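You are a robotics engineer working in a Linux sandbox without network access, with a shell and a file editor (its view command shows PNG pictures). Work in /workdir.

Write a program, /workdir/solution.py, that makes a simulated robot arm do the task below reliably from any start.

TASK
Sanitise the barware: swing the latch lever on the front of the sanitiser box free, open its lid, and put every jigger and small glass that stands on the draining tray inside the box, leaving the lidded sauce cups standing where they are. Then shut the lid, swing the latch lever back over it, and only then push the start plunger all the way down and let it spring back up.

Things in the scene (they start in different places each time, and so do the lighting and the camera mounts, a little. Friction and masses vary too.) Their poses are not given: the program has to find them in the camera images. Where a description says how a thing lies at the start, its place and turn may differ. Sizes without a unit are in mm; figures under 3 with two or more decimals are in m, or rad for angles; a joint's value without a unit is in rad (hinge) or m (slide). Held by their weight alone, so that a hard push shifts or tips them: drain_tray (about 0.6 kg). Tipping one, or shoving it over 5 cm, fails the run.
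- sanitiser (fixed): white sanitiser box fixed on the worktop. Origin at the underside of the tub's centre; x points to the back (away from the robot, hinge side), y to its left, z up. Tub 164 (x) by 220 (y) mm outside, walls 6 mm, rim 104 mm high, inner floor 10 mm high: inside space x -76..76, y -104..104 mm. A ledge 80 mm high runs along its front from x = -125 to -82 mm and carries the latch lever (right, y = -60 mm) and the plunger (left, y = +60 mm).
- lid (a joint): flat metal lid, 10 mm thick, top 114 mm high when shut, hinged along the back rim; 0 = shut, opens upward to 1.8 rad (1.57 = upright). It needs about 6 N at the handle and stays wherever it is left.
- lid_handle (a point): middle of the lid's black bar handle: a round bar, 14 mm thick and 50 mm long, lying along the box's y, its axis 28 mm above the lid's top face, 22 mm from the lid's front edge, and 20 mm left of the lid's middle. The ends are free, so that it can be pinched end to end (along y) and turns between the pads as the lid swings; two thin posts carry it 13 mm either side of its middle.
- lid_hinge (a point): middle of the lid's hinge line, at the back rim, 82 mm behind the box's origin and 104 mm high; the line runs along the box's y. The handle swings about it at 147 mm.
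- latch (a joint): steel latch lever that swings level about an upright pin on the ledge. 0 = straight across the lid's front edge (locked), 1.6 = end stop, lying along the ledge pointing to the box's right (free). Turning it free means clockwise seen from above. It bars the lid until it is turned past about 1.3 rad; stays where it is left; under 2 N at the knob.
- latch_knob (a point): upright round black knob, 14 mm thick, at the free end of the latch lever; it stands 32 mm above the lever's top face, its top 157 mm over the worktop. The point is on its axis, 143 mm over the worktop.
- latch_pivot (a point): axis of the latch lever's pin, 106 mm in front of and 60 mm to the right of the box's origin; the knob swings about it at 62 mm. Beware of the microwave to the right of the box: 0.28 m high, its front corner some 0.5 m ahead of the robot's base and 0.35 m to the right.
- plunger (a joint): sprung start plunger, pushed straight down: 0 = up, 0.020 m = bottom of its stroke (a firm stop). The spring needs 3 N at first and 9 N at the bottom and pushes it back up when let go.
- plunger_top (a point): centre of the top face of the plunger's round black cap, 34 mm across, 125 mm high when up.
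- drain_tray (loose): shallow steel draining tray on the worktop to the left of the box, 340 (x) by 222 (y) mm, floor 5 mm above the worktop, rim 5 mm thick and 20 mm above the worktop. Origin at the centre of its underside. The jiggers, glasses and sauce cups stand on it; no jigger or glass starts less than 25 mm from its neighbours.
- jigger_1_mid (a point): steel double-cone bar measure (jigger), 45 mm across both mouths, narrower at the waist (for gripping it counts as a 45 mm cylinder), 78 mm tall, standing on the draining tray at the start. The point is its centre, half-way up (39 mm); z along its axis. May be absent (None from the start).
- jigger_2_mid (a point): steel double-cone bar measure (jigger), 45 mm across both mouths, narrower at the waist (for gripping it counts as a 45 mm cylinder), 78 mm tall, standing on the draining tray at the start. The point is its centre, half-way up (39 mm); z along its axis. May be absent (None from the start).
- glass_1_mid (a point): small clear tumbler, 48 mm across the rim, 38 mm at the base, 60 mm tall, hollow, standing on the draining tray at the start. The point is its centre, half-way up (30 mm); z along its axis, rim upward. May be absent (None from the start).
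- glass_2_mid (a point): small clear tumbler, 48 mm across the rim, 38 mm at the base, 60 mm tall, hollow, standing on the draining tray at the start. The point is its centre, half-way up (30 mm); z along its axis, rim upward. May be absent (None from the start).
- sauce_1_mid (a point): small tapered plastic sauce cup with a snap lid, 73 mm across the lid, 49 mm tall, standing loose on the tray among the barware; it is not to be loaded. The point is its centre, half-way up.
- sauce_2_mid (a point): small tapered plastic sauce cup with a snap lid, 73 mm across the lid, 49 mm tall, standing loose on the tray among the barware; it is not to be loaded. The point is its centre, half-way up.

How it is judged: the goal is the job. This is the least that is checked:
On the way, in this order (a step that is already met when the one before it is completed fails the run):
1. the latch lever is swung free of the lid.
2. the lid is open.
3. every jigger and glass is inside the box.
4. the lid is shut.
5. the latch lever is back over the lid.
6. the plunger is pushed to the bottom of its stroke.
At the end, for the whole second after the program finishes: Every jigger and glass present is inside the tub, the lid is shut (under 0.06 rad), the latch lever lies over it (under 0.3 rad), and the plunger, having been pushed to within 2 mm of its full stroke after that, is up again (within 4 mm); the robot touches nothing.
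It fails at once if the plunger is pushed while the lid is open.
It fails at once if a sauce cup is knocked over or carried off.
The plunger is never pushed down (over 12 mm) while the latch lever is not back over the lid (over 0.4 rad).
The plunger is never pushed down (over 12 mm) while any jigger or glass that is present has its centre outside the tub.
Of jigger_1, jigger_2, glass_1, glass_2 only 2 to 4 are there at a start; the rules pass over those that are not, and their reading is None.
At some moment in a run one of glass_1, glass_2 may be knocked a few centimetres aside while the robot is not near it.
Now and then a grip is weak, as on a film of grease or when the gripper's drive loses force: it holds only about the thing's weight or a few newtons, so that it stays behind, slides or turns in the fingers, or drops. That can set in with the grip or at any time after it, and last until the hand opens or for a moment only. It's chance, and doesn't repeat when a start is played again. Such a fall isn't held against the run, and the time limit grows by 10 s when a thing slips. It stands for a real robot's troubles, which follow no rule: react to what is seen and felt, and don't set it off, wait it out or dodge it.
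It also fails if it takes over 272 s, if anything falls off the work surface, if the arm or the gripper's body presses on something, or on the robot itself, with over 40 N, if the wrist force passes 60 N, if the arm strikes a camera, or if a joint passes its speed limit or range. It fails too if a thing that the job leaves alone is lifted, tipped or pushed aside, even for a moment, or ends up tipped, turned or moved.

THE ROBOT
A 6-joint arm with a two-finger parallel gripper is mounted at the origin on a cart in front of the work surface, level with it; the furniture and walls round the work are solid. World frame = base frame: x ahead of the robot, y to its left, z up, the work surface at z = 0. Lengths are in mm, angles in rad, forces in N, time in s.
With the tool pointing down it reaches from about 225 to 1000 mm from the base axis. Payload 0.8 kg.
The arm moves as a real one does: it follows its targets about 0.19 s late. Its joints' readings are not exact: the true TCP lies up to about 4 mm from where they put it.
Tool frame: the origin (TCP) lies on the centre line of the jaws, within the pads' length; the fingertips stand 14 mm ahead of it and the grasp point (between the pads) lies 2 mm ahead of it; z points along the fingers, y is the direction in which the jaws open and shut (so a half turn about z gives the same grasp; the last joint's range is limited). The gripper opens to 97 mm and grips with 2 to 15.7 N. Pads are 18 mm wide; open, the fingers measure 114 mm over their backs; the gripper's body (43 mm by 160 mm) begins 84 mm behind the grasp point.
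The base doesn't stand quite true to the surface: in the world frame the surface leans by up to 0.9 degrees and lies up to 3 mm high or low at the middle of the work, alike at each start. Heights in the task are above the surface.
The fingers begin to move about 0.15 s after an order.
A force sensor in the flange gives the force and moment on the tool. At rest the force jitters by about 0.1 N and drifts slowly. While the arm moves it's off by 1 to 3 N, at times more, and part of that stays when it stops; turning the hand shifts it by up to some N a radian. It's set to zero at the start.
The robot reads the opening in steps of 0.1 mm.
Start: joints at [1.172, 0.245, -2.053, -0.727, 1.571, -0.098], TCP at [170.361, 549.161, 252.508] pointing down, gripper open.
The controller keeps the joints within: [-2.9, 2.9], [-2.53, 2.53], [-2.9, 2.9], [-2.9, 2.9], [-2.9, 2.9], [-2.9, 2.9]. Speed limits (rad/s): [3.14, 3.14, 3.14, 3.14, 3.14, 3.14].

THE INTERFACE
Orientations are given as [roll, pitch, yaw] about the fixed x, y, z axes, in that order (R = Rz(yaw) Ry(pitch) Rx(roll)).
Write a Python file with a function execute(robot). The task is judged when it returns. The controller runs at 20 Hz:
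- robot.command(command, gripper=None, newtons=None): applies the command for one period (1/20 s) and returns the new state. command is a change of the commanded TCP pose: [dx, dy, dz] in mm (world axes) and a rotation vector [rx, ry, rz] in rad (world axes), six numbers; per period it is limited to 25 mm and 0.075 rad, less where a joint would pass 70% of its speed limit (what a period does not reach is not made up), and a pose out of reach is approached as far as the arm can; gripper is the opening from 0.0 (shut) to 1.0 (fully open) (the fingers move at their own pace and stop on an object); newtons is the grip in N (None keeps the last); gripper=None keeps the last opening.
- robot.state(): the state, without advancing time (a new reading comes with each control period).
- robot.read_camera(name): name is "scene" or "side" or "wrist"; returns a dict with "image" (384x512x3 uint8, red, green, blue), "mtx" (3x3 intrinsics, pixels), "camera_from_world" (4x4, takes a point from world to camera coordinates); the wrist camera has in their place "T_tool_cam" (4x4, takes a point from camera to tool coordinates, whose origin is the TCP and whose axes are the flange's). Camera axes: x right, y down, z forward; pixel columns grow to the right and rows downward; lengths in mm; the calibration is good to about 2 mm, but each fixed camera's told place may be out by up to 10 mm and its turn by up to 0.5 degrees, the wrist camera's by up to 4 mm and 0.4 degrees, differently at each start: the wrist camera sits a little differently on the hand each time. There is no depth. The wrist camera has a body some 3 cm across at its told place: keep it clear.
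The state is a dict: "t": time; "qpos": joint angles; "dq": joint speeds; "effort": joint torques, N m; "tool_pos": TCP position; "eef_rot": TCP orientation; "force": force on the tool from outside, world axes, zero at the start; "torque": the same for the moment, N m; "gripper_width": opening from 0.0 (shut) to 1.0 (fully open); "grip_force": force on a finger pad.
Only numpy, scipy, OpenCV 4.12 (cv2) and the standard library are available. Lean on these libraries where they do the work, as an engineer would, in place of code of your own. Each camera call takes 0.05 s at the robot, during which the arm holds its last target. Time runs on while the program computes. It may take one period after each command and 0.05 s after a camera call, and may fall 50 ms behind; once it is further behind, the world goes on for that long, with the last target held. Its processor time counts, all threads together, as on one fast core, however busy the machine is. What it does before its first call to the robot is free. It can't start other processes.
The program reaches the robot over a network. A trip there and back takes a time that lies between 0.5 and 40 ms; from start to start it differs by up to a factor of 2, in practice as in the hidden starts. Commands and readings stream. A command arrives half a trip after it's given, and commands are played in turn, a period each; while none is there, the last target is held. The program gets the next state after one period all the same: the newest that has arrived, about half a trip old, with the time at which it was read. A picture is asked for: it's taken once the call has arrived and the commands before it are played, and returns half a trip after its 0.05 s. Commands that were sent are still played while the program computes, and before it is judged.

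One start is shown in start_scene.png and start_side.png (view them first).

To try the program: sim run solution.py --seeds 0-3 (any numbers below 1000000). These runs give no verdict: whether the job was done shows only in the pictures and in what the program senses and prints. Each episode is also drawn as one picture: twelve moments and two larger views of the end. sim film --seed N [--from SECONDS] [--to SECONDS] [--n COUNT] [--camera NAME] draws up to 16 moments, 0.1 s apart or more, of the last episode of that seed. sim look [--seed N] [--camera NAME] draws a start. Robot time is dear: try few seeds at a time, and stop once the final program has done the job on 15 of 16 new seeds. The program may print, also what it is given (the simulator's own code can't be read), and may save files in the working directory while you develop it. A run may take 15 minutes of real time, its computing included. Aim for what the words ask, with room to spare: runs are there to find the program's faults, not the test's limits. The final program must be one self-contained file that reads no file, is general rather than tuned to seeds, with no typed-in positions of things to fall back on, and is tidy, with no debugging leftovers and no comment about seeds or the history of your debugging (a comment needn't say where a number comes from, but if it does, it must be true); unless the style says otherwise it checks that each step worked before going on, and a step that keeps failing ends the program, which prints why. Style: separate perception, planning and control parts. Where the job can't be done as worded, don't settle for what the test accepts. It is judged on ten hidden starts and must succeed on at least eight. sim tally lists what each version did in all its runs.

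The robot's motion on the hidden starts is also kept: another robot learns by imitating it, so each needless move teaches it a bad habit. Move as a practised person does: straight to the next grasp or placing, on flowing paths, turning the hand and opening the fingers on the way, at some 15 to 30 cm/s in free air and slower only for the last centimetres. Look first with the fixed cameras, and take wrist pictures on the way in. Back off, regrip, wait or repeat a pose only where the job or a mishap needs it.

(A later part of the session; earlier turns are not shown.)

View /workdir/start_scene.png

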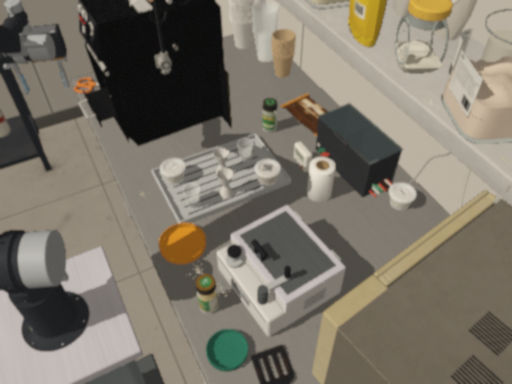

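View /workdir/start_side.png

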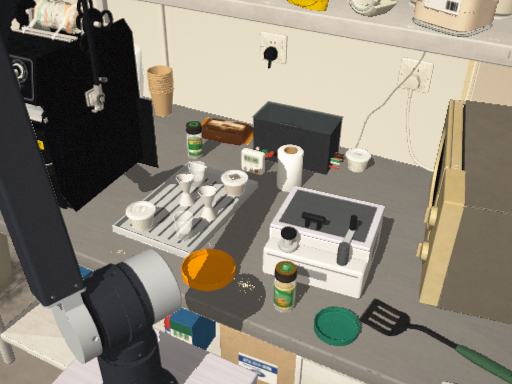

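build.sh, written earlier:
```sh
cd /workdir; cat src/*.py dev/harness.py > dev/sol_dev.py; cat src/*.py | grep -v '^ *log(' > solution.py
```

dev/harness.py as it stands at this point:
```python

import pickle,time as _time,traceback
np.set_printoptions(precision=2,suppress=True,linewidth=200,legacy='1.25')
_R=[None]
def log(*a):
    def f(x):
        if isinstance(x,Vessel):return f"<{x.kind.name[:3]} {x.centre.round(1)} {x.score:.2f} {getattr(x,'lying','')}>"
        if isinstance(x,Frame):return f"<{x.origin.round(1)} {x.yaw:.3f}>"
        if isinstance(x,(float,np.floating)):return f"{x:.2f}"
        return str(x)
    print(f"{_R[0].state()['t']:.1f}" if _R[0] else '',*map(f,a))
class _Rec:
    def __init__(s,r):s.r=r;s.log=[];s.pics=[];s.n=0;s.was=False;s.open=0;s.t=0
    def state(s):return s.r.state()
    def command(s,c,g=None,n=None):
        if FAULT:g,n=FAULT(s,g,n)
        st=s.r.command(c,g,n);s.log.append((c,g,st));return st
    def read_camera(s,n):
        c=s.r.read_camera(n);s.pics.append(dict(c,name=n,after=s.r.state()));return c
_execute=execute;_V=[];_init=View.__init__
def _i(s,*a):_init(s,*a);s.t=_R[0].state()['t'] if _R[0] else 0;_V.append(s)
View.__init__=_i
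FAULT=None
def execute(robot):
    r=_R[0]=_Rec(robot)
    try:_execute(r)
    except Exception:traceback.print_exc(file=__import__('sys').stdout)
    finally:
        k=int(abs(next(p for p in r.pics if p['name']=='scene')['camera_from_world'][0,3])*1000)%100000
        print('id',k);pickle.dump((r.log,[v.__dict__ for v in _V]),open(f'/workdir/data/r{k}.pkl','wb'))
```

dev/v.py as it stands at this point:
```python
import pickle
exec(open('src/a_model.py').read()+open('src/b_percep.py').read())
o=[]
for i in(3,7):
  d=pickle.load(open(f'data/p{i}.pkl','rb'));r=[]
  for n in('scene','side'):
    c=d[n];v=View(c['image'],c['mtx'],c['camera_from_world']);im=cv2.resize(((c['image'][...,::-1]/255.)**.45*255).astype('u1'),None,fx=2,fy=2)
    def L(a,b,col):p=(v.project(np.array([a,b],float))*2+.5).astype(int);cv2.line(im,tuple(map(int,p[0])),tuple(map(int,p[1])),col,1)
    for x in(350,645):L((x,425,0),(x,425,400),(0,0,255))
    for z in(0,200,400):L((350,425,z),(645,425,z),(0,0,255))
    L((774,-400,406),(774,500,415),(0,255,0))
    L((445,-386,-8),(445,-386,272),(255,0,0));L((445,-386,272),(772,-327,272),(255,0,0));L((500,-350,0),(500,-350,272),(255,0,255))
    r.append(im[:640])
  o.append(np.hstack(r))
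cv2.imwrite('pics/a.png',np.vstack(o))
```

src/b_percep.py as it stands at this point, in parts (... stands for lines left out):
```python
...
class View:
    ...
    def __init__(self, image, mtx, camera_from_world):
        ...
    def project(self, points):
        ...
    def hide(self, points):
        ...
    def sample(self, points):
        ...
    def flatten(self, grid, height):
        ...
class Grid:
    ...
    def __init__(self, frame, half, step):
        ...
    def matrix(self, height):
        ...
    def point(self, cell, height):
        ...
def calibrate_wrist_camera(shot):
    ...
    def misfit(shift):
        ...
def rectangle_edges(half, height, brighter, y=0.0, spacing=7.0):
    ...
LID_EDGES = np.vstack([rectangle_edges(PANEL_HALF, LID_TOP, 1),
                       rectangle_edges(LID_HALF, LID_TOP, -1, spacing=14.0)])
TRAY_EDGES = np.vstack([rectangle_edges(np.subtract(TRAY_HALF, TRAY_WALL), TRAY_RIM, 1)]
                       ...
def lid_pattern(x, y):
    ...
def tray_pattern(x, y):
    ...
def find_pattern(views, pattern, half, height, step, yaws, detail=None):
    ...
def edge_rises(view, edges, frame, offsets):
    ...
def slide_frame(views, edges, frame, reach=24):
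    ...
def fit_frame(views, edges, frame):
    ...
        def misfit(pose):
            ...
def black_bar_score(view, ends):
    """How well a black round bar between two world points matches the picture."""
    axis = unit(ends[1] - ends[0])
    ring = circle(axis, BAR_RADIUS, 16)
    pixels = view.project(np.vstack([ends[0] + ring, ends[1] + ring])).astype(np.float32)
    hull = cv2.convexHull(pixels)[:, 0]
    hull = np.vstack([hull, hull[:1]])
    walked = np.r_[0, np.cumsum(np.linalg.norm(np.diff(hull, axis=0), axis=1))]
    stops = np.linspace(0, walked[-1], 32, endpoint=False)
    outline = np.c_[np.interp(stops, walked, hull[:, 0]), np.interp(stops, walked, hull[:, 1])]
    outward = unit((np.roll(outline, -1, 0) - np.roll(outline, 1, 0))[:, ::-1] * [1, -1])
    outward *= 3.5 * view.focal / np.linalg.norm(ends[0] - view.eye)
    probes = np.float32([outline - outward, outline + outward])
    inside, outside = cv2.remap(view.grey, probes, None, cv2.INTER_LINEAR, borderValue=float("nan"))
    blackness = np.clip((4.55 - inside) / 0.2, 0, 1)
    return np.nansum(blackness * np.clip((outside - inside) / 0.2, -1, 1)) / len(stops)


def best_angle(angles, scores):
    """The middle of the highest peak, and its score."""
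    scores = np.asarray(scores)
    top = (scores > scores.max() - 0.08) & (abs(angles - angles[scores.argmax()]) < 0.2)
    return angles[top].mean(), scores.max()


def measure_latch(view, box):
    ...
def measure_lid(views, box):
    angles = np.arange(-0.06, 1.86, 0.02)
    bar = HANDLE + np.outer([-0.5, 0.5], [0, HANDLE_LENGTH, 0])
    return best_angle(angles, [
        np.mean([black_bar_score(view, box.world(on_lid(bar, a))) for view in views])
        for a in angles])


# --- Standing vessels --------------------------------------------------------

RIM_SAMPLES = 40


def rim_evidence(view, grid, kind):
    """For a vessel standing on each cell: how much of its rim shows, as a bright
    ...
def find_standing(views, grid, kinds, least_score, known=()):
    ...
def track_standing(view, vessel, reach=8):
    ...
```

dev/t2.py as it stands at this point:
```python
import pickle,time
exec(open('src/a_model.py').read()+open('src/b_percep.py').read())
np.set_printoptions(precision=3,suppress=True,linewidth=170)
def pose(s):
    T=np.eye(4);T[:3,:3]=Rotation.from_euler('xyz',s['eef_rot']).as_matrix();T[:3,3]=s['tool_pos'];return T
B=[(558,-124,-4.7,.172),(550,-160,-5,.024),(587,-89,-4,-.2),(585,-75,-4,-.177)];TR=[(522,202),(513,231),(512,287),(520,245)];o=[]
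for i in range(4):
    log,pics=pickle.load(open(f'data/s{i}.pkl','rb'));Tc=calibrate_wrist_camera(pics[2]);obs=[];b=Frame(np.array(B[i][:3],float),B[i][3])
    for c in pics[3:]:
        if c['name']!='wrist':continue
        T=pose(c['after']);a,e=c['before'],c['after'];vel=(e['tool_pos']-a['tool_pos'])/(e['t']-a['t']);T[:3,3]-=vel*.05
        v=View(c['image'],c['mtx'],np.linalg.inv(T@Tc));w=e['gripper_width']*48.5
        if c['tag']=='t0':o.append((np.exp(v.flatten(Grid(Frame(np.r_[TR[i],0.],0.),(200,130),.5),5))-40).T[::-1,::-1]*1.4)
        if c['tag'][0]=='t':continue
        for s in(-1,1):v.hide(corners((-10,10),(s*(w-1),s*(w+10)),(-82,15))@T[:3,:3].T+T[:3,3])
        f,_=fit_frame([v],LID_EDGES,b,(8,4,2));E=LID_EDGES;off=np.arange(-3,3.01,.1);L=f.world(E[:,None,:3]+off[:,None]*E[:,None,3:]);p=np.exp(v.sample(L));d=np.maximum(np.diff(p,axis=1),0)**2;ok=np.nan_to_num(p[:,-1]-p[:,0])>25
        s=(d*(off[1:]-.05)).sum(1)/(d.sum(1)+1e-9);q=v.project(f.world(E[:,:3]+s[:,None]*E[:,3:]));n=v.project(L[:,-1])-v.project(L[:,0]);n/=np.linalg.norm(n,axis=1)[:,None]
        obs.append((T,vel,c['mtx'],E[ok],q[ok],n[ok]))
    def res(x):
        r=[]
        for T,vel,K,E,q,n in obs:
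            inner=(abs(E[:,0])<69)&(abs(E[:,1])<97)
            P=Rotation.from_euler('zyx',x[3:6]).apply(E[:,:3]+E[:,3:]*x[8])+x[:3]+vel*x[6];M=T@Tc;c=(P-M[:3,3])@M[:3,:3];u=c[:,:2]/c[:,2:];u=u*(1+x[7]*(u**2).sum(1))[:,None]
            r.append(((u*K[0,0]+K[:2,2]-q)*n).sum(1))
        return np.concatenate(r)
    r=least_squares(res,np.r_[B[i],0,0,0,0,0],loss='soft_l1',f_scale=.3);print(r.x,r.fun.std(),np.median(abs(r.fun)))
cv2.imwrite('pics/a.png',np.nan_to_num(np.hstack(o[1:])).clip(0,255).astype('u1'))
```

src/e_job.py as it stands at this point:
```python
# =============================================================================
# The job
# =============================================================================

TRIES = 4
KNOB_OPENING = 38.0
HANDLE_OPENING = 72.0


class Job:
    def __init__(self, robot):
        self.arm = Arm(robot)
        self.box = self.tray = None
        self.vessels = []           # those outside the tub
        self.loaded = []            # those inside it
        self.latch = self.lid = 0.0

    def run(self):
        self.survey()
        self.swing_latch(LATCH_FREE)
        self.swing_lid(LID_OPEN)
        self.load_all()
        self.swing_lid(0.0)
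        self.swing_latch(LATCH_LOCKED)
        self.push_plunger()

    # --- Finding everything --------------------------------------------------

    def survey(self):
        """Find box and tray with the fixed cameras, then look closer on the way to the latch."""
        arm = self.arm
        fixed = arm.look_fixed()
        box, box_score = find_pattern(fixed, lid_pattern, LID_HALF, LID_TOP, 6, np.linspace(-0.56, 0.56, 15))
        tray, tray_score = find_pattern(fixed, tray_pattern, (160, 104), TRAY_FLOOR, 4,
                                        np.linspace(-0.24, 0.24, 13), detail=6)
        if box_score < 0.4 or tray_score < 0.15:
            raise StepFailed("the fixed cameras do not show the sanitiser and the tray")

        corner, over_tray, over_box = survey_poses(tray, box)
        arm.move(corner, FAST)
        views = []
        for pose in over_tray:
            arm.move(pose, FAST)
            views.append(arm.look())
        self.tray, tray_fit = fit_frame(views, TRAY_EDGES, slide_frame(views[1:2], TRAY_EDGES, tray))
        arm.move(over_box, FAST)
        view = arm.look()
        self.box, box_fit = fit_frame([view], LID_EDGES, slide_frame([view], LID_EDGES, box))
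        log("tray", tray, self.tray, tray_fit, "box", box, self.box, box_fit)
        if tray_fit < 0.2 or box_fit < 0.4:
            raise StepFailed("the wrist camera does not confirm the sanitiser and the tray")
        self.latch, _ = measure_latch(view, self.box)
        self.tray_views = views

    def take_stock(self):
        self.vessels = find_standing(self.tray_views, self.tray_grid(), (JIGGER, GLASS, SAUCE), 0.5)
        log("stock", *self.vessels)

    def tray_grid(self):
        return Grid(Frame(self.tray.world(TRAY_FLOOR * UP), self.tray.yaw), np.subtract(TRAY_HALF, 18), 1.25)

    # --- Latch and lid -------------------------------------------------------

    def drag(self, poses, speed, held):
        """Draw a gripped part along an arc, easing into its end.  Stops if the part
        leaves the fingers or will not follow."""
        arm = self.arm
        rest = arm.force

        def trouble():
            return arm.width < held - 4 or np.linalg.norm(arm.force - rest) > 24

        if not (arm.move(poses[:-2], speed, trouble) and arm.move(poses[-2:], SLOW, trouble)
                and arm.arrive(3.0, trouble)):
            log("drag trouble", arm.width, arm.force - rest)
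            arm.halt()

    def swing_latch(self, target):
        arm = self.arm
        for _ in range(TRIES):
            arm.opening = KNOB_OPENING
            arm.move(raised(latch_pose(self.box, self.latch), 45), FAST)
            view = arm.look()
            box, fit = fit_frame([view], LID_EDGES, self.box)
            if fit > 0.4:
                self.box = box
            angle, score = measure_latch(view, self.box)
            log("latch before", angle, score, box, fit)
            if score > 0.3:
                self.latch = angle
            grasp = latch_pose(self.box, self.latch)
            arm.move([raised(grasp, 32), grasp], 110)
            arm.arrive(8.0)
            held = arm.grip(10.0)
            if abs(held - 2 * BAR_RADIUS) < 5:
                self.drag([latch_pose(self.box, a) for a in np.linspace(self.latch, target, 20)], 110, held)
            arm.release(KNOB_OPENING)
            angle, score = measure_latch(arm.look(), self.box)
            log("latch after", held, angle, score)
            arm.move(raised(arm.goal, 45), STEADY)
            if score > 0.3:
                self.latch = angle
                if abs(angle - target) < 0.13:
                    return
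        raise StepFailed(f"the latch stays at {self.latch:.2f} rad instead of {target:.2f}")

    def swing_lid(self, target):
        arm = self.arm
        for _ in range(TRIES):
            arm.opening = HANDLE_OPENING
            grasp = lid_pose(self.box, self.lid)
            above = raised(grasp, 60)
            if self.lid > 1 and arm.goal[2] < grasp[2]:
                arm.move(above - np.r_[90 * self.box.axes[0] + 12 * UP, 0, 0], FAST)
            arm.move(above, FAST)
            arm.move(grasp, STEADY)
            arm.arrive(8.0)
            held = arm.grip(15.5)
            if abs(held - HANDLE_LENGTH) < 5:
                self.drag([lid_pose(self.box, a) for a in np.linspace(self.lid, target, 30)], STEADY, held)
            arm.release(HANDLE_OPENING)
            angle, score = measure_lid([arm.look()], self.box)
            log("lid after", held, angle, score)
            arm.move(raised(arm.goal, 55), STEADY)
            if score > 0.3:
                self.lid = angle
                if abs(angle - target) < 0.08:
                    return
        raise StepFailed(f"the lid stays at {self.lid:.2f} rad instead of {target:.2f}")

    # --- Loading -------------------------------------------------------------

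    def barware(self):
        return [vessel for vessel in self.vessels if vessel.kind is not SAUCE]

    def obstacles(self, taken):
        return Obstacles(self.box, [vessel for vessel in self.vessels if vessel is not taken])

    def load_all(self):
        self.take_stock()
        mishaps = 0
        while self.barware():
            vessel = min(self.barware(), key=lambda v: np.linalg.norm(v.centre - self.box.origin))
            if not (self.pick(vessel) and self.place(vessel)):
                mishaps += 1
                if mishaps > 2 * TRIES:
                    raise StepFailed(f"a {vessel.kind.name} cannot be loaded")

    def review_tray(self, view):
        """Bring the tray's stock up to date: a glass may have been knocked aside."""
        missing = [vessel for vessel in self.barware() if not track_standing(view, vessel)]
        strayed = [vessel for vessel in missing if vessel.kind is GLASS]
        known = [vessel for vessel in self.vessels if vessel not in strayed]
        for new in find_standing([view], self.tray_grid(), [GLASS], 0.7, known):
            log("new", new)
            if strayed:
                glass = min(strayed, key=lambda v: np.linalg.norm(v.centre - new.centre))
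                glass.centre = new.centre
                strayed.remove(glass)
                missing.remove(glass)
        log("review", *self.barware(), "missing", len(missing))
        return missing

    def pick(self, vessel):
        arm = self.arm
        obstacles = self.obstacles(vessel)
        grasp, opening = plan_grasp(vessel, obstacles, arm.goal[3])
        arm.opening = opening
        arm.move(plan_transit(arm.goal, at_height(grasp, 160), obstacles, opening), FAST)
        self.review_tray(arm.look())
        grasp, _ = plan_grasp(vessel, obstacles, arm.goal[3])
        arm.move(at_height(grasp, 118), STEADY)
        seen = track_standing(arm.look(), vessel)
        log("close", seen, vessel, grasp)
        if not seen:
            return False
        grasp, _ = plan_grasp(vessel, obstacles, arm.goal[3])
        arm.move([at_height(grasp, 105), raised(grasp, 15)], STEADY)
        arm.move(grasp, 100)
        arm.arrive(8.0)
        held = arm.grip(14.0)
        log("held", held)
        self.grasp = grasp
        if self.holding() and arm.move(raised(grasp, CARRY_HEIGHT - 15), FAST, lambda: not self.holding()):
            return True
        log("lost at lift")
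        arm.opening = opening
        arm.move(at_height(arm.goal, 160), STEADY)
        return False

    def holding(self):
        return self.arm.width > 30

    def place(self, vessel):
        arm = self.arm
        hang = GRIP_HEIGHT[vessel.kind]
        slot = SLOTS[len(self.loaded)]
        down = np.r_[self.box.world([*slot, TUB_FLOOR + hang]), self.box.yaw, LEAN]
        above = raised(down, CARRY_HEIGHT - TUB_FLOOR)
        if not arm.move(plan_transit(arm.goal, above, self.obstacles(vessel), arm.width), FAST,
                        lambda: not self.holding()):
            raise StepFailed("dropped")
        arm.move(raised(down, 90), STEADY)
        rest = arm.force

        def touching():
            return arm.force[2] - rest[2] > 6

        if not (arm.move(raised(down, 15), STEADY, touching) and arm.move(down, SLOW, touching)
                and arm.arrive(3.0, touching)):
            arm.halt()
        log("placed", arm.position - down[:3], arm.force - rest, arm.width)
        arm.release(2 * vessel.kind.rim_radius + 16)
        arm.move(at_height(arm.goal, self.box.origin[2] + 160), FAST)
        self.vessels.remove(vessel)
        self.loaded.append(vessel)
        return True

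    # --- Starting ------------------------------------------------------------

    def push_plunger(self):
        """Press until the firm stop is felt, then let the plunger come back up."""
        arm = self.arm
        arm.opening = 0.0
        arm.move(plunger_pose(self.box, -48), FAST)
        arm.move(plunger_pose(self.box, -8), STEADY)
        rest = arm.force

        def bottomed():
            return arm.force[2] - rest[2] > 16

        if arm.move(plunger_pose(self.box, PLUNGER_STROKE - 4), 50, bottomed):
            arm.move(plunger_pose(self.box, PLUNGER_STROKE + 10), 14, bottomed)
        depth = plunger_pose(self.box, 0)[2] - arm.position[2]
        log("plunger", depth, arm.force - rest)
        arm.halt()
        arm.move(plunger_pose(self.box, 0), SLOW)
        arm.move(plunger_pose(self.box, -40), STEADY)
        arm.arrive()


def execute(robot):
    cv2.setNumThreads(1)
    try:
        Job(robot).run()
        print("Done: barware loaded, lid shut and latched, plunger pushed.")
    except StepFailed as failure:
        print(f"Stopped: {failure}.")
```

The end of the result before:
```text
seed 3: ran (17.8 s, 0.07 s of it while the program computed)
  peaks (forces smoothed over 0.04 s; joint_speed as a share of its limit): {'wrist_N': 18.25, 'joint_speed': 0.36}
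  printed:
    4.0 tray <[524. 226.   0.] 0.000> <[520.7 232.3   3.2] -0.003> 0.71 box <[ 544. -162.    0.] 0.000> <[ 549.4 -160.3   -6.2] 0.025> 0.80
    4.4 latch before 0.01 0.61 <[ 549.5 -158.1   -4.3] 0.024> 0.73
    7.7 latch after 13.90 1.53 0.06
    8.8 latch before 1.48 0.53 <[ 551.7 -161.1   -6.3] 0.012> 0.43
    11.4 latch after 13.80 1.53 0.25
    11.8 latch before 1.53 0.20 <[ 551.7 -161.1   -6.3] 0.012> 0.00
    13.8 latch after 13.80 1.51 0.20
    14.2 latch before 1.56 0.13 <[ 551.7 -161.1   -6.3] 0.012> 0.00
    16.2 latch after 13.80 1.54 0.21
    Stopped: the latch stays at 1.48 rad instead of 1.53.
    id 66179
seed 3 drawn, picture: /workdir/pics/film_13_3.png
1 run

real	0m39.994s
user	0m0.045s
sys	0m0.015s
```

```bash
cd /workdir; cat > dev/lib.py <<'E'
import pickle,glob,sys,time
exec(''.join(open(f).read() for f in sorted(glob.glob('/workdir/src/*.py'))))
np.set_printoptions(precision=2,suppress=True,linewidth=200,legacy='1.25')
cv2.setNumThreads(1)
def log(*a):print(*a)
def load(k):
    lg,vs=pickle.load(open(f'/workdir/data/r{k}.pkl','rb'));o=[]
    for d in vs:v=View.__new__(View);v.__dict__.update(d);o.append(v)
    return lg,o
def mont(ims,n=4,f='/workdir/pics/a.png'):
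    ims=list(ims);ims+=[0*ims[0]]*(-len(ims)%n);cv2.imwrite(f,np.vstack([np.hstack(ims[i:i+n]) for i in range(0,len(ims),n)]))
def pic(v,i=''):
    im=v.image[...,::-1].copy();im[np.isnan(v.grey),2]=140;cv2.putText(im,f'{i} {v.t:.1f}',(5,20),0,.6,(0,255,255),2);return im
E
cat > dev/show.py <<'E'
exec(open('/workdir/dev/lib.py').read())
lg,vs=load(sys.argv[1]);a,b=map(float,sys.argv[2:4]);mont([pic(v,i) for i,v in enumerate(vs) if a<=v.t<=b],3)
E
cat > dev/trace.py <<'E'
exec(open('/workdir/dev/lib.py').read())
lg,vs=load(sys.argv[1]);a,b=map(float,sys.argv[2:4])
for c,g,s in [l for l in lg if a<=l[2]['t']<=b][::int(sys.argv[4])]:print(f"{s['t']:.2f}",s['tool_pos'].round(1),s['force'].round(1),f"{g*97:.0f} {s['gripper_width']*97:.1f} {s['grip_force']:.1f}")
E
python3 dev/show.py 66179 1 12; python3 dev/trace.py 66179 4.5 8 2
```

View /workdir/pics/a.png

```text
4.53 [ 505.6 -202.1  205.2] [-0.1 -2.1  0.5] 38 58.8 0.0
4.62 [ 506.5 -211.6  195.4] [-0.7 -1.   0.3] 38 44.0 0.0
4.72 [ 507.2 -217.6  184. ] [-0.1 -1.9 -0.3] 38 38.8 0.0
4.83 [ 509.2 -220.5  174. ] [-0.7 -1.2  0.2] 38 38.0 0.0
4.92 [ 511.1 -222.1  164.6] [ 0.4 -2.6 -1.1] 38 38.0 0.0
5.03 [ 510.6 -221.8  154.8] [ 1.1 -2.7 -0.7] 38 38.0 0.0
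5.12 [ 509.  -220.8  147.9] [ 0.7 -2.5 -0.4] 38 38.0 0.0
5.22 [ 508.2 -220.3  145.2] [-0.  -2.2 -0.8] 0 38.0 0.0
5.33 [ 507.9 -220.   144.6] [ 0.4 -1.9 -0.4] 0 36.9 0.0
5.42 [ 507.7 -219.9  144.4] [-0.  -1.8 -0.4] 0 25.4 0.0
5.53 [ 506.8 -222.1  144.5] [  2.6 -10.7  -2.8] 0 13.9 9.8
5.62 [ 506.8 -222.2  144.4] [ 2.6 -8.7 -1.9] 0 13.9 10.0
5.72 [ 506.8 -222.3  144.4] [ 3.1 -8.7 -1.5] 0 13.9 10.0
5.83 [ 506.8 -222.5  144.3] [ 2.  -3.3  1.4] 0 13.9 10.0
5.92 [ 506.6 -225.   144.3] [ 7.8 -0.3  0.6] 0 13.8 10.0
6.03 [ 506.  -231.6  144.4] [12.1 -0.3 -1.9] 0 13.8 10.0
6.12 [ 503.7 -240.8  144.6] [16.2 -4.8 -5.3] 0 13.8 10.0
6.22 [ 499.1 -250.9  144.6] [15.  -7.9 -6.8] 0 13.8 10.0
6.33 [ 493.  -260.3  144.3] [ 5.5 -2.9 -3.3] 0 13.8 10.0
6.42 [ 486.4 -268.1  143.6] [ 3.4 -1.9  7.2] 0 13.8 10.0
6.53 [ 478.4 -274.5  143.5] [ 2.8 -2.9  6.3] 0 13.8 10.0
6.62 [ 469.7 -279.1  143.4] [ 4.  -3.   6.1] 0 13.8 10.0
6.72 [ 461.9 -281.7  143.3] [ 3.7 -4.   5. ] 0 13.8 10.0
6.83 [ 456.7 -282.9  143.2] [ 2.  -4.7  4.7] 0 13.8 10.0
6.92 [ 454.2 -283.3  143.2] [ 2.1 -3.9  5.4] 0 13.8 10.0
7.03 [ 453.2 -283.5  143.1] [ 1.8 -4.4  5.8] 0 13.8 10.0
7.12 [ 453.  -283.5  143.1] [ 2.  -4.4  5.7] 0 13.8 10.0
7.22 [ 452.9 -283.5  143.1] [ 2.6 -4.   6.2] 0 13.8 10.0
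7.33 [ 452.9 -283.5  143.1] [ 2.6 -4.5  6. ] 38 13.8 10.0
7.42 [ 452.2 -283.1  142.4] [-1.3 -3.  -0.2] 38 14.9 0.0
7.53 [ 449.4 -281.3  140. ] [-0.8 -3.2 -0.9] 38 26.4 0.0
7.71 [ 449.  -281.4  141.5] [-0.9 -2.8 -0. ] 38 37.7 0.0
7.81 [ 448.9 -281.4  142.6] [-1.3 -3.2 -0.7] 38 37.9 0.0
7.91 [ 448.1 -281.2  145.1] [-1.1 -3.2 -0.9] 38 37.9 0.0
```

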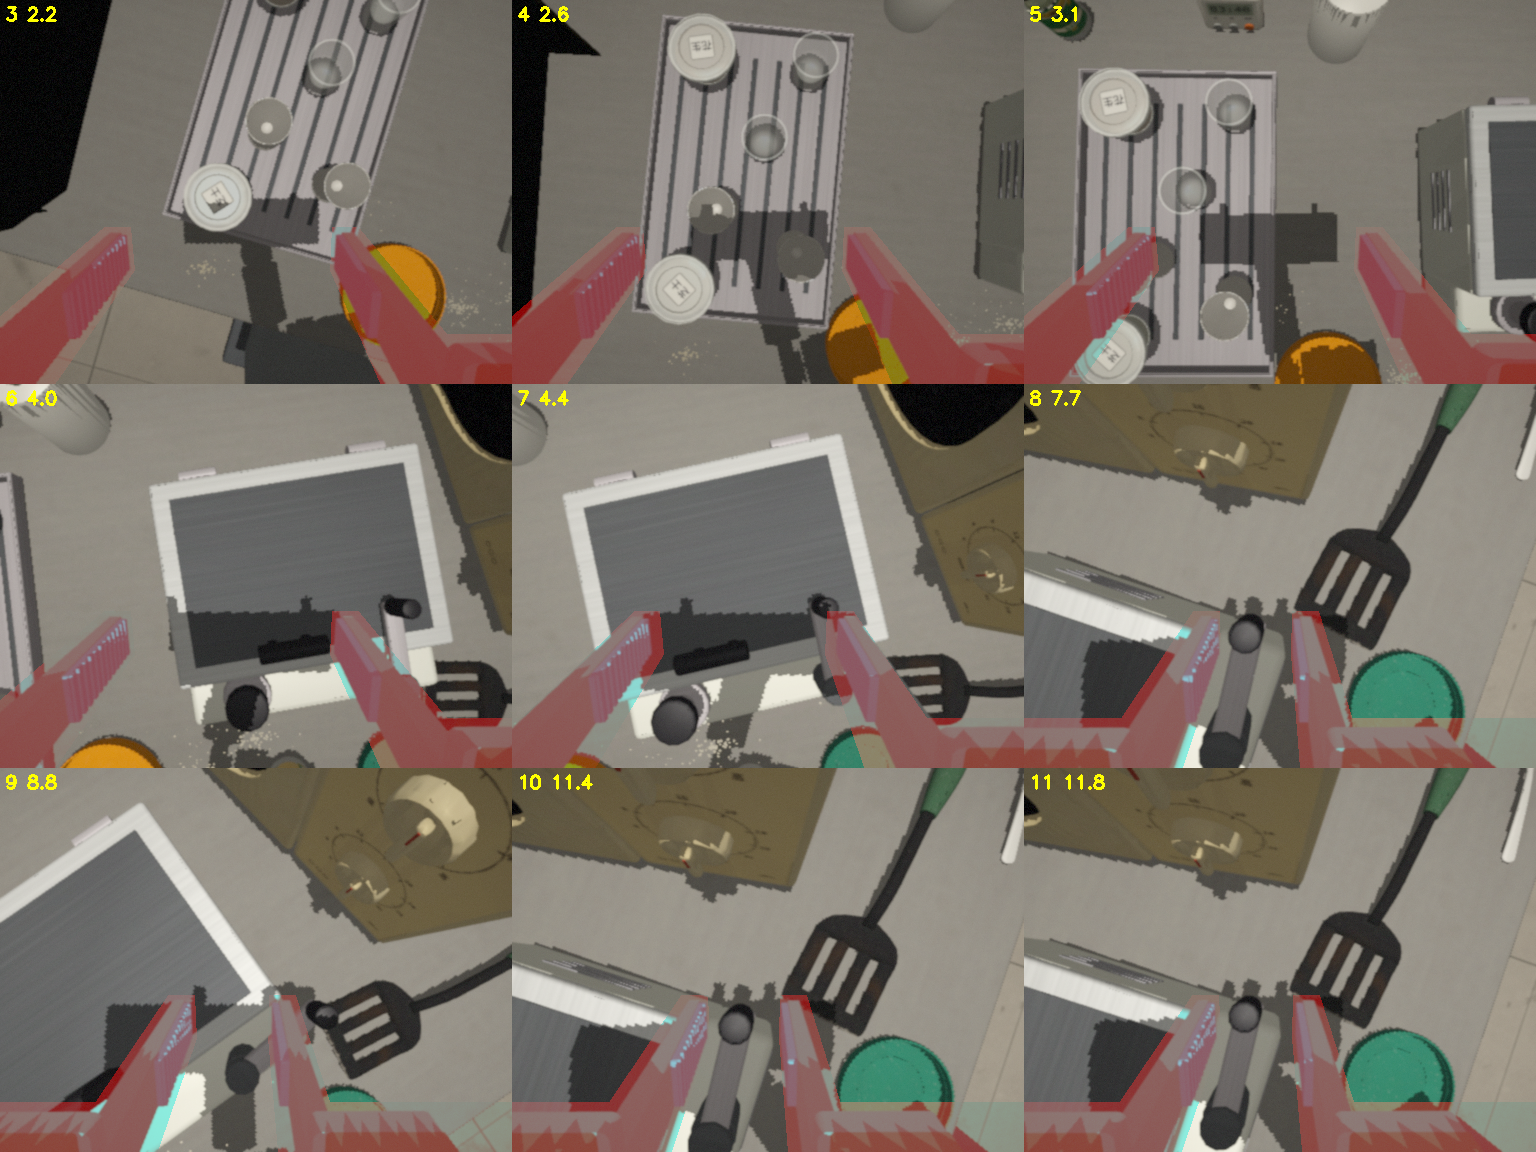

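```bash
cd /workdir; python3 - <<'E'
s=open('src/b_percep.py').read()
s=s.replace("outward *= 3.5 * view.focal / np.linalg.norm(ends[0] - view.eye)","outward *= max(1.5, 1.8 * view.focal / np.linalg.norm(ends[0] - view.eye))").replace("(4.55 - inside) / 0.2","(4.8 - inside) / 0.35").replace("(outside - inside) / 0.2, -1, 1)","(outside - inside) / 0.2, -0.3, 1)")
s=s.replace('''    probes = np.float32([outline - outward, outline + outward])
    inside, outside = cv2.remap(view.grey, probes, None, cv2.INTER_LINEAR, borderValue=float("nan"))
''','''    slack = corners((-1, 0, 1), (-1, 0, 1), [0])[:, None, :2] * np.linalg.norm(outward[0])
    inside, outside = (cv2.remap(view.grey, np.float32(outline + slack + side), None, cv2.INTER_LINEAR,
                                 borderValue=float("nan")) for side in (-outward, outward))
''').replace("-0.3, 1)) / len(stops)","-0.3, 1), axis=1).max() / len(stops)")
open('src/b_percep.py','w').write(s)
E
cat > dev/t3.py <<'E'
exec(open('/workdir/dev/lib.py').read())
lg,vs=load(66179);b=Frame(np.array([549.4,-159.3,-5.2]),.025)
for v in vs[6:]:t=time.time();print(measure_latch(v,b),time.time()-t,measure_lid([v],b))
o=[]
for i in range(4):
    _,pics=pickle.load(open(f'data/s{i}.pkl','rb'));T=calibrate_wrist_camera(pics[2]);c=pics[-1];v=View(c['image'],c['mtx'],np.linalg.inv(T))
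    im=cv2.resize(c['image'][220:350,200:264,::-1],None,fx=6,fy=6,interpolation=cv2.INTER_CUBIC);im=cv2.convertScaleAbs(im,alpha=1.7)
    for p in v.project(np.r_[corners([9,-9],(-8.7,0,8.7),[14]),corners(PAD_SEEN[0],(-3,0,3),[-38.1])]):cv2.circle(im,tuple(int(a) for a in(p-[200,220])*6+3),2,(0,0,255),-1)
    o.append(im)
mont(o)
E
python3 dev/t3.py
```

View /workdir/pics/a.png

```text
(0.06, 0.99175936) 0.032074689865112305 (0.010000000000000012, 0.9255104)
(0.03, 0.6837183) 0.024262428283691406 (0.010000000000000012, 1.0)
(1.44, 0.60616696) 0.024129390716552734 (0.030000000000000016, 0.0)
(1.4699999999999998, 0.8163327) 0.024768590927124023 (1.3877787807814457e-17, 0.28125)
(1.4699999999999998, 0.6595624) 0.015307426452636719 (0.030000000000000016, 0.0)
(1.4699999999999998, 0.58043975) 0.02062225341796875 (0.030000000000000016, 0.0)
(1.4699999999999998, 0.6239672) 0.026160478591918945 (0.030000000000000016, 0.0)
(1.4849999999999999, 0.5451157) 0.025732755661010742 (0.030000000000000016, 0.0)
(1.4699999999999998, 0.632051) 0.02436971664428711 (0.030000000000000016, 0.0)
```

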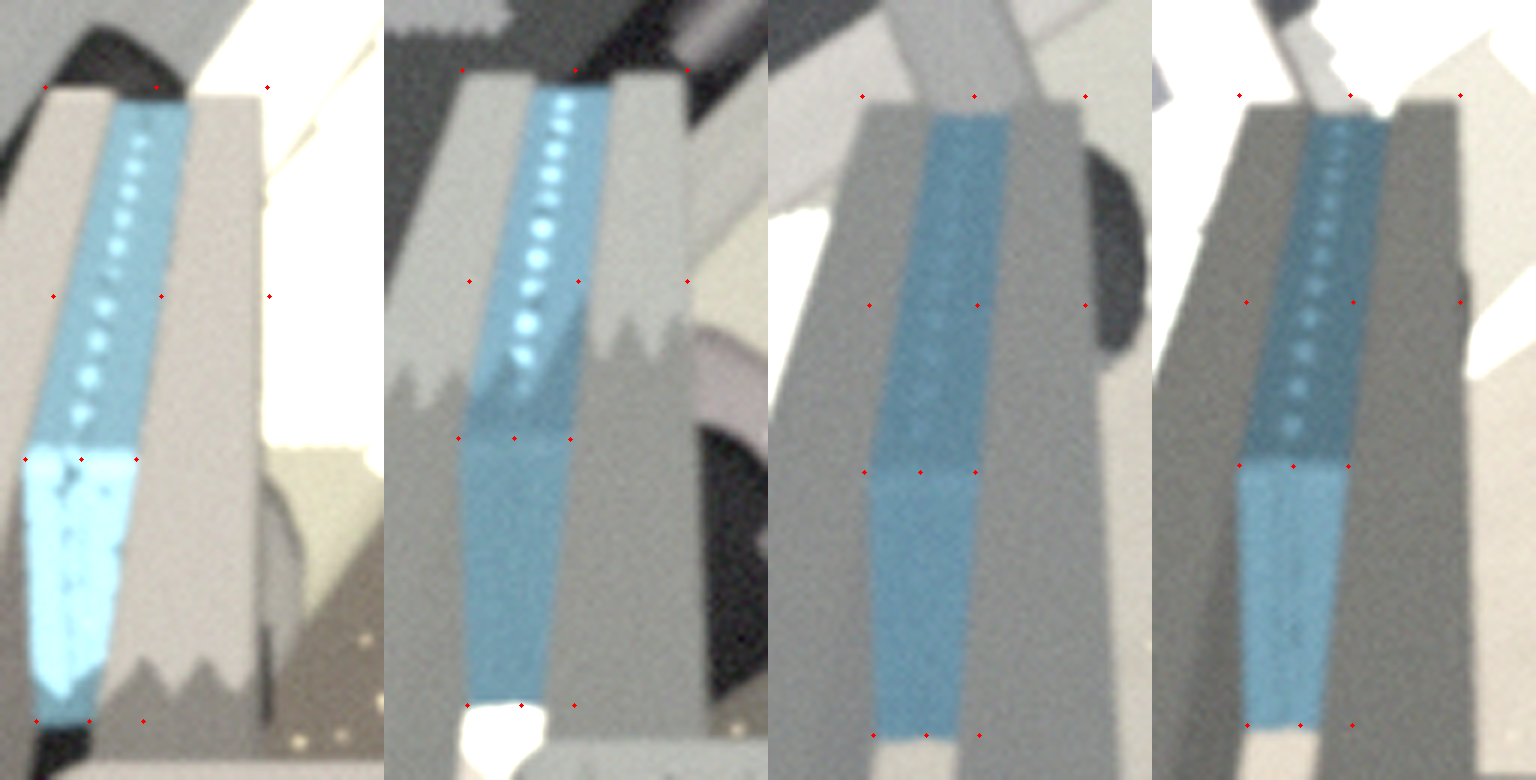

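```bash
cd /workdir; python3 - <<'E'
s=open('src/e_job.py').read()
i=s.index("            view = arm.look()\n            box, fit");j=s.index("            grasp = latch_pose")
s=s[:i]+s[j:]
s=s.replace('''        self.tray_views = views
''','''        self.tray_views = views

        arm.move(raised(latch_pose(self.box, self.latch), 45), FAST)
        closer = arm.look()
        self.box, _ = fit_frame([view, closer], LID_EDGES, self.box)
        self.latch, _ = measure_latch([view, closer], self.box)
        log("box", self.box, self.latch, _)
''').replace("measure_latch(view, self.box)","measure_latch([view], self.box)").replace("measure_latch(arm.look(), self.box)","measure_latch([arm.look()], self.box)")
open('src/e_job.py','w').write(s)
s=open('src/b_percep.py').read()
i=s.index("def best_angle");j=s.index("# --- Standing")
s=s[:i]+'''def best_angle(views, angles, bar_at):
    """The joint angle at which the black bar `bar_at(angle)` is seen, and its score."""
    scores = np.array([np.mean([black_bar_score(view, bar) for view in views])
                       for bar in map(bar_at, angles)])
    top = (scores > scores.max() - 0.08) & (abs(angles - angles[scores.argmax()]) < 0.2)
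    return angles[top].mean(), scores.max()


def measure_latch(views, box):
    return best_angle(views, np.arange(-0.12, 1.74, 0.03),
                      lambda a: box.world([knob_at(a, KNOB_TOP - 32), knob_at(a, KNOB_TOP)]))


def measure_lid(views, box):
    bar = HANDLE + np.outer([-0.5, 0.5], [0, HANDLE_LENGTH, 0])
    return best_angle(views, np.arange(-0.06, 1.86, 0.02), lambda a: box.world(on_lid(bar, a)))


'''+s[j:]
open('src/b_percep.py','w').write(s)
E
sh dev/build.sh; time sim run dev/sol_dev.py --seeds 2-3
```

```text
seed 2: ran (20.15 s, 0.07 s of it while the program computed)
  peaks (forces smoothed over 0.04 s; joint_speed as a share of its limit): {'wrist_N': 32.32, 'joint_speed': 0.34}
  printed:
    3.8 tray <[528. 246.   0.] 0.000> <[522.3 229.8   2.1] -0.008> 0.77 box <[582.9 -60.    0. ] -0.160> <[583.8 -74.   -5.9] -0.174> 0.85
    4.2 box <[584.1 -73.4  -5. ] -0.174> 0.18 0.88
    7.4 latch after 13.90 1.47 0.97
    10.8 drag trouble 50.12 [-23.75   5.94   7.58]
    11.2 lid after 50.12 0.48 0.92
    13.2 drag trouble 50.12 [-22.29   6.13  20.6 ]
    13.7 lid after 50.12 0.55 0.86
    15.6 drag trouble 50.12 [-22.81   5.94  20.86]
    16.1 lid after 50.12 0.61 0.86
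    18.0 drag trouble 50.12 [-23.44   5.38  21.26]
    18.5 lid after 50.12 0.70 0.87
    Stopped: the lid stays at 0.70 rad instead of 1.64.
    id 62573
seed 3: ran (20.42 s, 0.2 s of it while the program computed)
  peaks (forces smoothed over 0.04 s; joint_speed as a share of its limit): {'wrist_N': 27.75, 'joint_speed': 0.33}
  printed:
    4.1 tray <[524. 226.   0.] 0.000> <[520.7 232.3   3.1] -0.003> 0.72 box <[ 544. -162.    0.] 0.000> <[ 549.4 -160.3   -6.3] 0.025> 0.81
    4.5 box <[ 549.8 -160.    -5.9] 0.026> 0.03 0.93
    7.8 latch after 13.90 1.47 0.66
    11.1 drag trouble 50.12 [-23.35   4.94   5.97]
    11.5 lid after 50.12 0.43 1.00
    13.5 drag trouble 50.12 [-20.08   5.15  14.86]
    14.0 lid after 50.12 0.49 0.82
    15.9 drag trouble 50.12 [-22.44   6.2   18.17]
    16.4 lid after 50.12 0.53 0.86
    18.3 drag trouble 50.12 [-20.88   7.25  17.73]
    18.7 lid after 50.12 0.58 0.79
    Stopped: the lid stays at 0.58 rad instead of 1.64.
    id 66179
seed 2 drawn, picture: /workdir/pics/film_15_2.png
seed 3 drawn, picture: /workdir/pics/film_15_3.png
2 run

real	0m55.724s
user	0m0.050s
sys	0m0.015s
```

```bash
cd /workdir; python3 dev/show.py 66179 7 19; python3 dev/trace.py 66179 9 14 1
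```

View /workdir/pics/a.png

```text
9.03 [ 474.5 -197.1  193. ] [ 0.3 -1.7 -1.1] 72 72.0 0.0
9.08 [ 476.9 -190.2  193.9] [ 0.3 -1.5 -0.6] 72 72.0 0.0
9.13 [ 479.  -183.1  194.3] [-0.2 -3.1 -1.4] 72 72.0 0.0
9.18 [ 481.  -175.9  194.6] [ 0.4 -2.7 -0.5] 72 72.0 0.0
9.23 [ 483.  -169.1  194.9] [ 0.2 -2.1 -0.6] 72 72.0 0.0
9.28 [ 484.9 -163.   194.7] [-0.1 -2.  -0.4] 72 72.0 0.0
9.33 [ 486.5 -157.8  194.6] [-0.8 -3.2 -0.5] 72 72.0 0.0
9.38 [ 487.7 -153.6  193.4] [-0.6 -2.3 -0.2] 72 72.0 0.0
9.43 [ 488.9 -150.8  190.6] [-0.9 -1.7  0.9] 72 72.0 0.0
9.48 [ 489.6 -149.   185.7] [ 0.2 -3.   1.3] 72 72.0 0.0
9.53 [ 489.9 -147.9  179.3] [-0.  -2.2  1.3] 72 72.0 0.0
9.58 [ 490.1 -147.2  172.3] [-0.6 -2.1  0.6] 72 72.0 0.0
9.63 [ 490.1 -146.8  165. ] [-0.2 -1.6  0. ] 72 72.0 0.0
9.68 [ 490.1 -146.5  158.3] [-0.  -2.3  0.2] 72 72.0 0.0
9.73 [ 489.9 -146.4  152.4] [ 0.4 -2.7 -0. ] 72 72.0 0.0
9.78 [ 489.9 -146.2  147.7] [-0.  -1.7 -0.5] 72 72.0 0.0
9.83 [ 489.8 -145.7  144.1] [-0.1 -2.3 -0.3] 72 72.0 0.0
9.88 [ 489.7 -145.   141.4] [ 0.5 -2.5  0.4] 72 72.0 0.0
9.93 [ 489.7 -144.3  139.5] [-0.4 -2.7  0.8] 72 72.0 0.0
9.98 [ 489.7 -143.6  138.3] [ 0.1 -2.6  0. ] 0 72.0 0.0
10.03 [ 489.7 -143.   137.5] [ 0.1 -1.3 -0.2] 0 72.0 0.0
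10.08 [ 489.7 -142.5  136.9] [-0.  -1.7 -0.5] 0 72.0 0.0
10.13 [ 489.7 -142.1  136.5] [-0.2 -2.1  0.4] 0 70.9 0.0
10.18 [ 489.7 -141.8  136.1] [ 0.2 -2.1  0.1] 0 65.9 0.0
10.23 [ 489.7 -141.6  135.8] [ 0.1 -2.8 -0.1] 0 59.5 0.0
10.28 [ 489.6 -141.9  135.6] [  5.4 -11.9  -4.8] 0 52.4 5.2
10.33 [ 489.7 -142.9  135.7] [  7.2 -15.4  -3.9] 0 50.1 15.6
10.38 [ 489.7 -142.9  135.6] [  4.4 -15.1  -2.1] 0 50.1 15.6
10.43 [ 489.7 -142.9  135.7] [  4.3 -14.6  -2.1] 0 50.1 15.6
10.48 [ 489.7 -142.9  135.7] [  4.3 -15.   -2.1] 0 50.1 15.6
10.53 [ 489.7 -142.9  135.6] [  4.5 -14.8  -1.9] 0 50.1 15.6
10.58 [ 489.7 -143.   135.6] [  6.3 -15.2  -0.4] 0 50.1 15.6
10.63 [ 489.6 -142.9  135.5] [  6.5 -14.5  -3.5] 0 50.1 15.5
10.68 [ 489.9 -143.   136.5] [  8.4 -12.9  -8.8] 0 50.1 15.5
10.73 [ 490.6 -143.   139.2] [  8.6 -13.6  -9.9] 0 50.1 15.5
10.78 [ 491.8 -142.9  143.3] [  4.5 -13.3  -9.1] 0 50.1 15.5
10.83 [ 493.5 -142.9  148.5] [  1.3 -12.7  -7.7] 0 50.1 15.5
10.88 [ 495.6 -142.9  154. ] [ -1.1 -13.3  -7.1] 0 50.1 15.5
10.93 [ 498.2 -142.9  159.8] [ -4.6 -13.2  -4.4] 0 50.1 15.5
10.98 [ 500.9 -142.8  165.4] [ -8.7 -13.1  -2.8] 0 50.1 15.5
11.03 [ 504.  -142.7  170.9] [-14.6 -12.2   0.5] 0 50.1 15.5
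11.08 [ 507.6 -142.7  176.5] [-19.  -10.1   3.9] 0 50.1 15.5
11.13 [ 511.9 -142.7  182.1] [-22.6 -10.    8.2] 72 50.1 15.4
11.18 [ 517.  -142.6  187.9] [-22.   -7.8  10.6] 72 50.1 15.4
11.23 [ 521.4 -142.5  192.7] [-20.2  -6.6  11.2] 72 50.1 15.4
11.28 [ 523.7 -142.   194.5] [-3.8 -7.6 -2.8] 72 51.2 2.6
11.33 [ 526.  -140.   195.8] [ 0.2 -1.2 -0.9] 72 56.2 0.0
11.38 [ 527.4 -139.5  196.7] [-0.1 -1.8 -0.2] 72 62.7 0.0
11.43 [ 528.2 -139.2  197.2] [-0.4 -1.9 -0.9] 72 68.6 0.0
11.56 [ 529.9 -139.3  198.3] [-0.4 -2.  -1.4] 72 71.7 0.0
11.61 [ 530.3 -139.4  199. ] [-0.3 -1.7 -1. ] 72 71.9 0.0
11.66 [ 530.6 -139.5  199.9] [-0.2 -2.  -0.8] 72 71.9 0.0
11.71 [ 530.7 -139.6  201.4] [-0.5 -1.5 -0.8] 72 72.0 0.0
11.76 [ 530.8 -139.6  203.7] [ 0.1 -2.2 -1.5] 72 72.0 0.0
11.81 [ 531.  -139.7  207.2] [-0.8 -1.8 -2.2] 72 72.0 0.0
11.86 [ 531.1 -139.7  212.2] [ 0.5 -1.6 -2.2] 72 72.0 0.0
11.91 [ 531.3 -139.8  218.4] [ 1.1 -2.  -1.5] 72 72.0 0.0
11.96 [ 531.5 -139.9  225.4] [ 0.7 -1.4 -1.6] 72 72.0 0.0
12.01 [ 531.5 -139.9  232.6] [ 0.3 -1.9 -1.5] 72 72.0 0.0
12.06 [ 531.1 -139.7  239.3] [ 0.2 -2.5 -0.6] 72 72.0 0.0
12.11 [ 530.  -139.1  244.5] [ 0.9 -1.8  0.2] 72 72.0 0.0
12.16 [ 529.1 -138.7  248.3] [ 0.2 -2.1 -0.8] 72 72.0 0.0
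12.21 [ 528.7 -138.8  250.2] [ 0.  -1.7  0.9] 72 72.0 0.0
12.26 [ 526.9 -138.9  249. ] [ 0.6 -2.3  0.8] 72 72.0 0.0
12.31 [ 524.9 -139.1  246.4] [-0.1 -2.   0.8] 72 72.0 0.0
12.36 [ 523.2 -139.1  241.1] [ 0.  -2.1  0.3] 72 72.0 0.0
12.41 [ 522.2 -139.2  234.5] [ 0.3 -2.4  0.4] 72 72.0 0.0
12.46 [ 521.7 -139.3  227.5] [ 0.  -2.2 -0.9] 72 72.0 0.0
12.51 [ 521.4 -139.3  220.2] [-0.4 -1.6 -0.3] 72 72.0 0.0
12.56 [ 521.2 -139.3  213.5] [ 1.2 -1.9 -0.2] 72 72.0 0.0
12.61 [ 520.9 -139.3  207.6] [ 0.3 -2.2 -1.2] 72 72.0 0.0
12.66 [ 520.8 -139.3  202.9] [-0.2 -2.5 -0.2] 72 72.0 0.0
12.71 [ 520.4 -139.3  199.1] [ 0.1 -1.9 -0.4] 72 72.0 0.0
12.76 [ 520.  -139.5  196.5] [-0.2 -2.1 -0.3] 72 72.0 0.0
12.81 [ 519.6 -139.6  194.7] [-0.3 -1.7  0.8] 0 72.0 0.0
12.86 [ 519.4 -139.8  193.7] [-0.2 -1.5 -0.1] 0 72.0 0.0
12.91 [ 519.2 -139.9  193. ] [ 0.3 -1.4 -0.3] 0 72.0 0.0
12.96 [ 519.  -140.1  192.5] [ 0.4 -1.7 -0.3] 0 70.9 0.0
13.01 [ 518.9 -140.2  192.1] [ 0.2 -1.7 -0.4] 0 65.9 0.0
13.06 [ 518.7 -140.3  191.7] [ 0.  -1.7 -0.7] 0 59.5 0.0
13.11 [ 518.6 -141.5  191.6] [  8.3 -14.9  -7.3] 0 52.4 5.8
13.16 [ 518.3 -142.6  191.4] [ 5.3 -9.7 -2.9] 0 50.1 15.5
13.21 [ 518.3 -142.7  191.3] [ 2.8 -7.8 -0.3] 0 50.1 15.5
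13.26 [ 518.3 -142.7  191.3] [ 2.7 -8.1 -0.8] 0 50.1 15.5
13.31 [ 518.3 -142.6  191.3] [ 2.7 -7.7 -0.5] 0 50.1 15.5
13.36 [ 518.3 -142.6  191.3] [ 2.8 -8.  -0.4] 0 50.1 15.5
13.41 [ 518.2 -142.7  191.2] [ 2.7 -8.6  0.5] 0 50.1 15.5
13.46 [ 517.9 -142.7  190.7] [-10.1  -5.8  11.4] 0 50.1 15.4
13.51 [ 517.9 -142.7  190.5] [-17.3  -2.6  14.5] 0 50.1 15.4
13.56 [ 518.1 -142.7  190.6] [-22.1  -1.9  10.4] 72 50.1 15.4
13.61 [ 520.2 -142.6  192.5] [-23.5  -2.   11.6] 72 50.1 15.4
13.66 [ 522.7 -142.6  195. ] [-18.7   1.5  11.9] 72 50.0 15.5
13.71 [ 523.7 -142.3  195.5] [ 1.5 -1.9 -1.4] 72 51.1 0.0
13.76 [ 524.6 -142.5  196.3] [-1.4 -2.2 -0.9] 72 56.1 0.0
13.81 [ 525.2 -142.7  196.9] [-0.7 -2.3 -0. ] 72 62.7 0.0
13.86 [ 525.8 -142.9  197.5] [-0.2 -2.4 -0.8] 72 68.5 0.0
```

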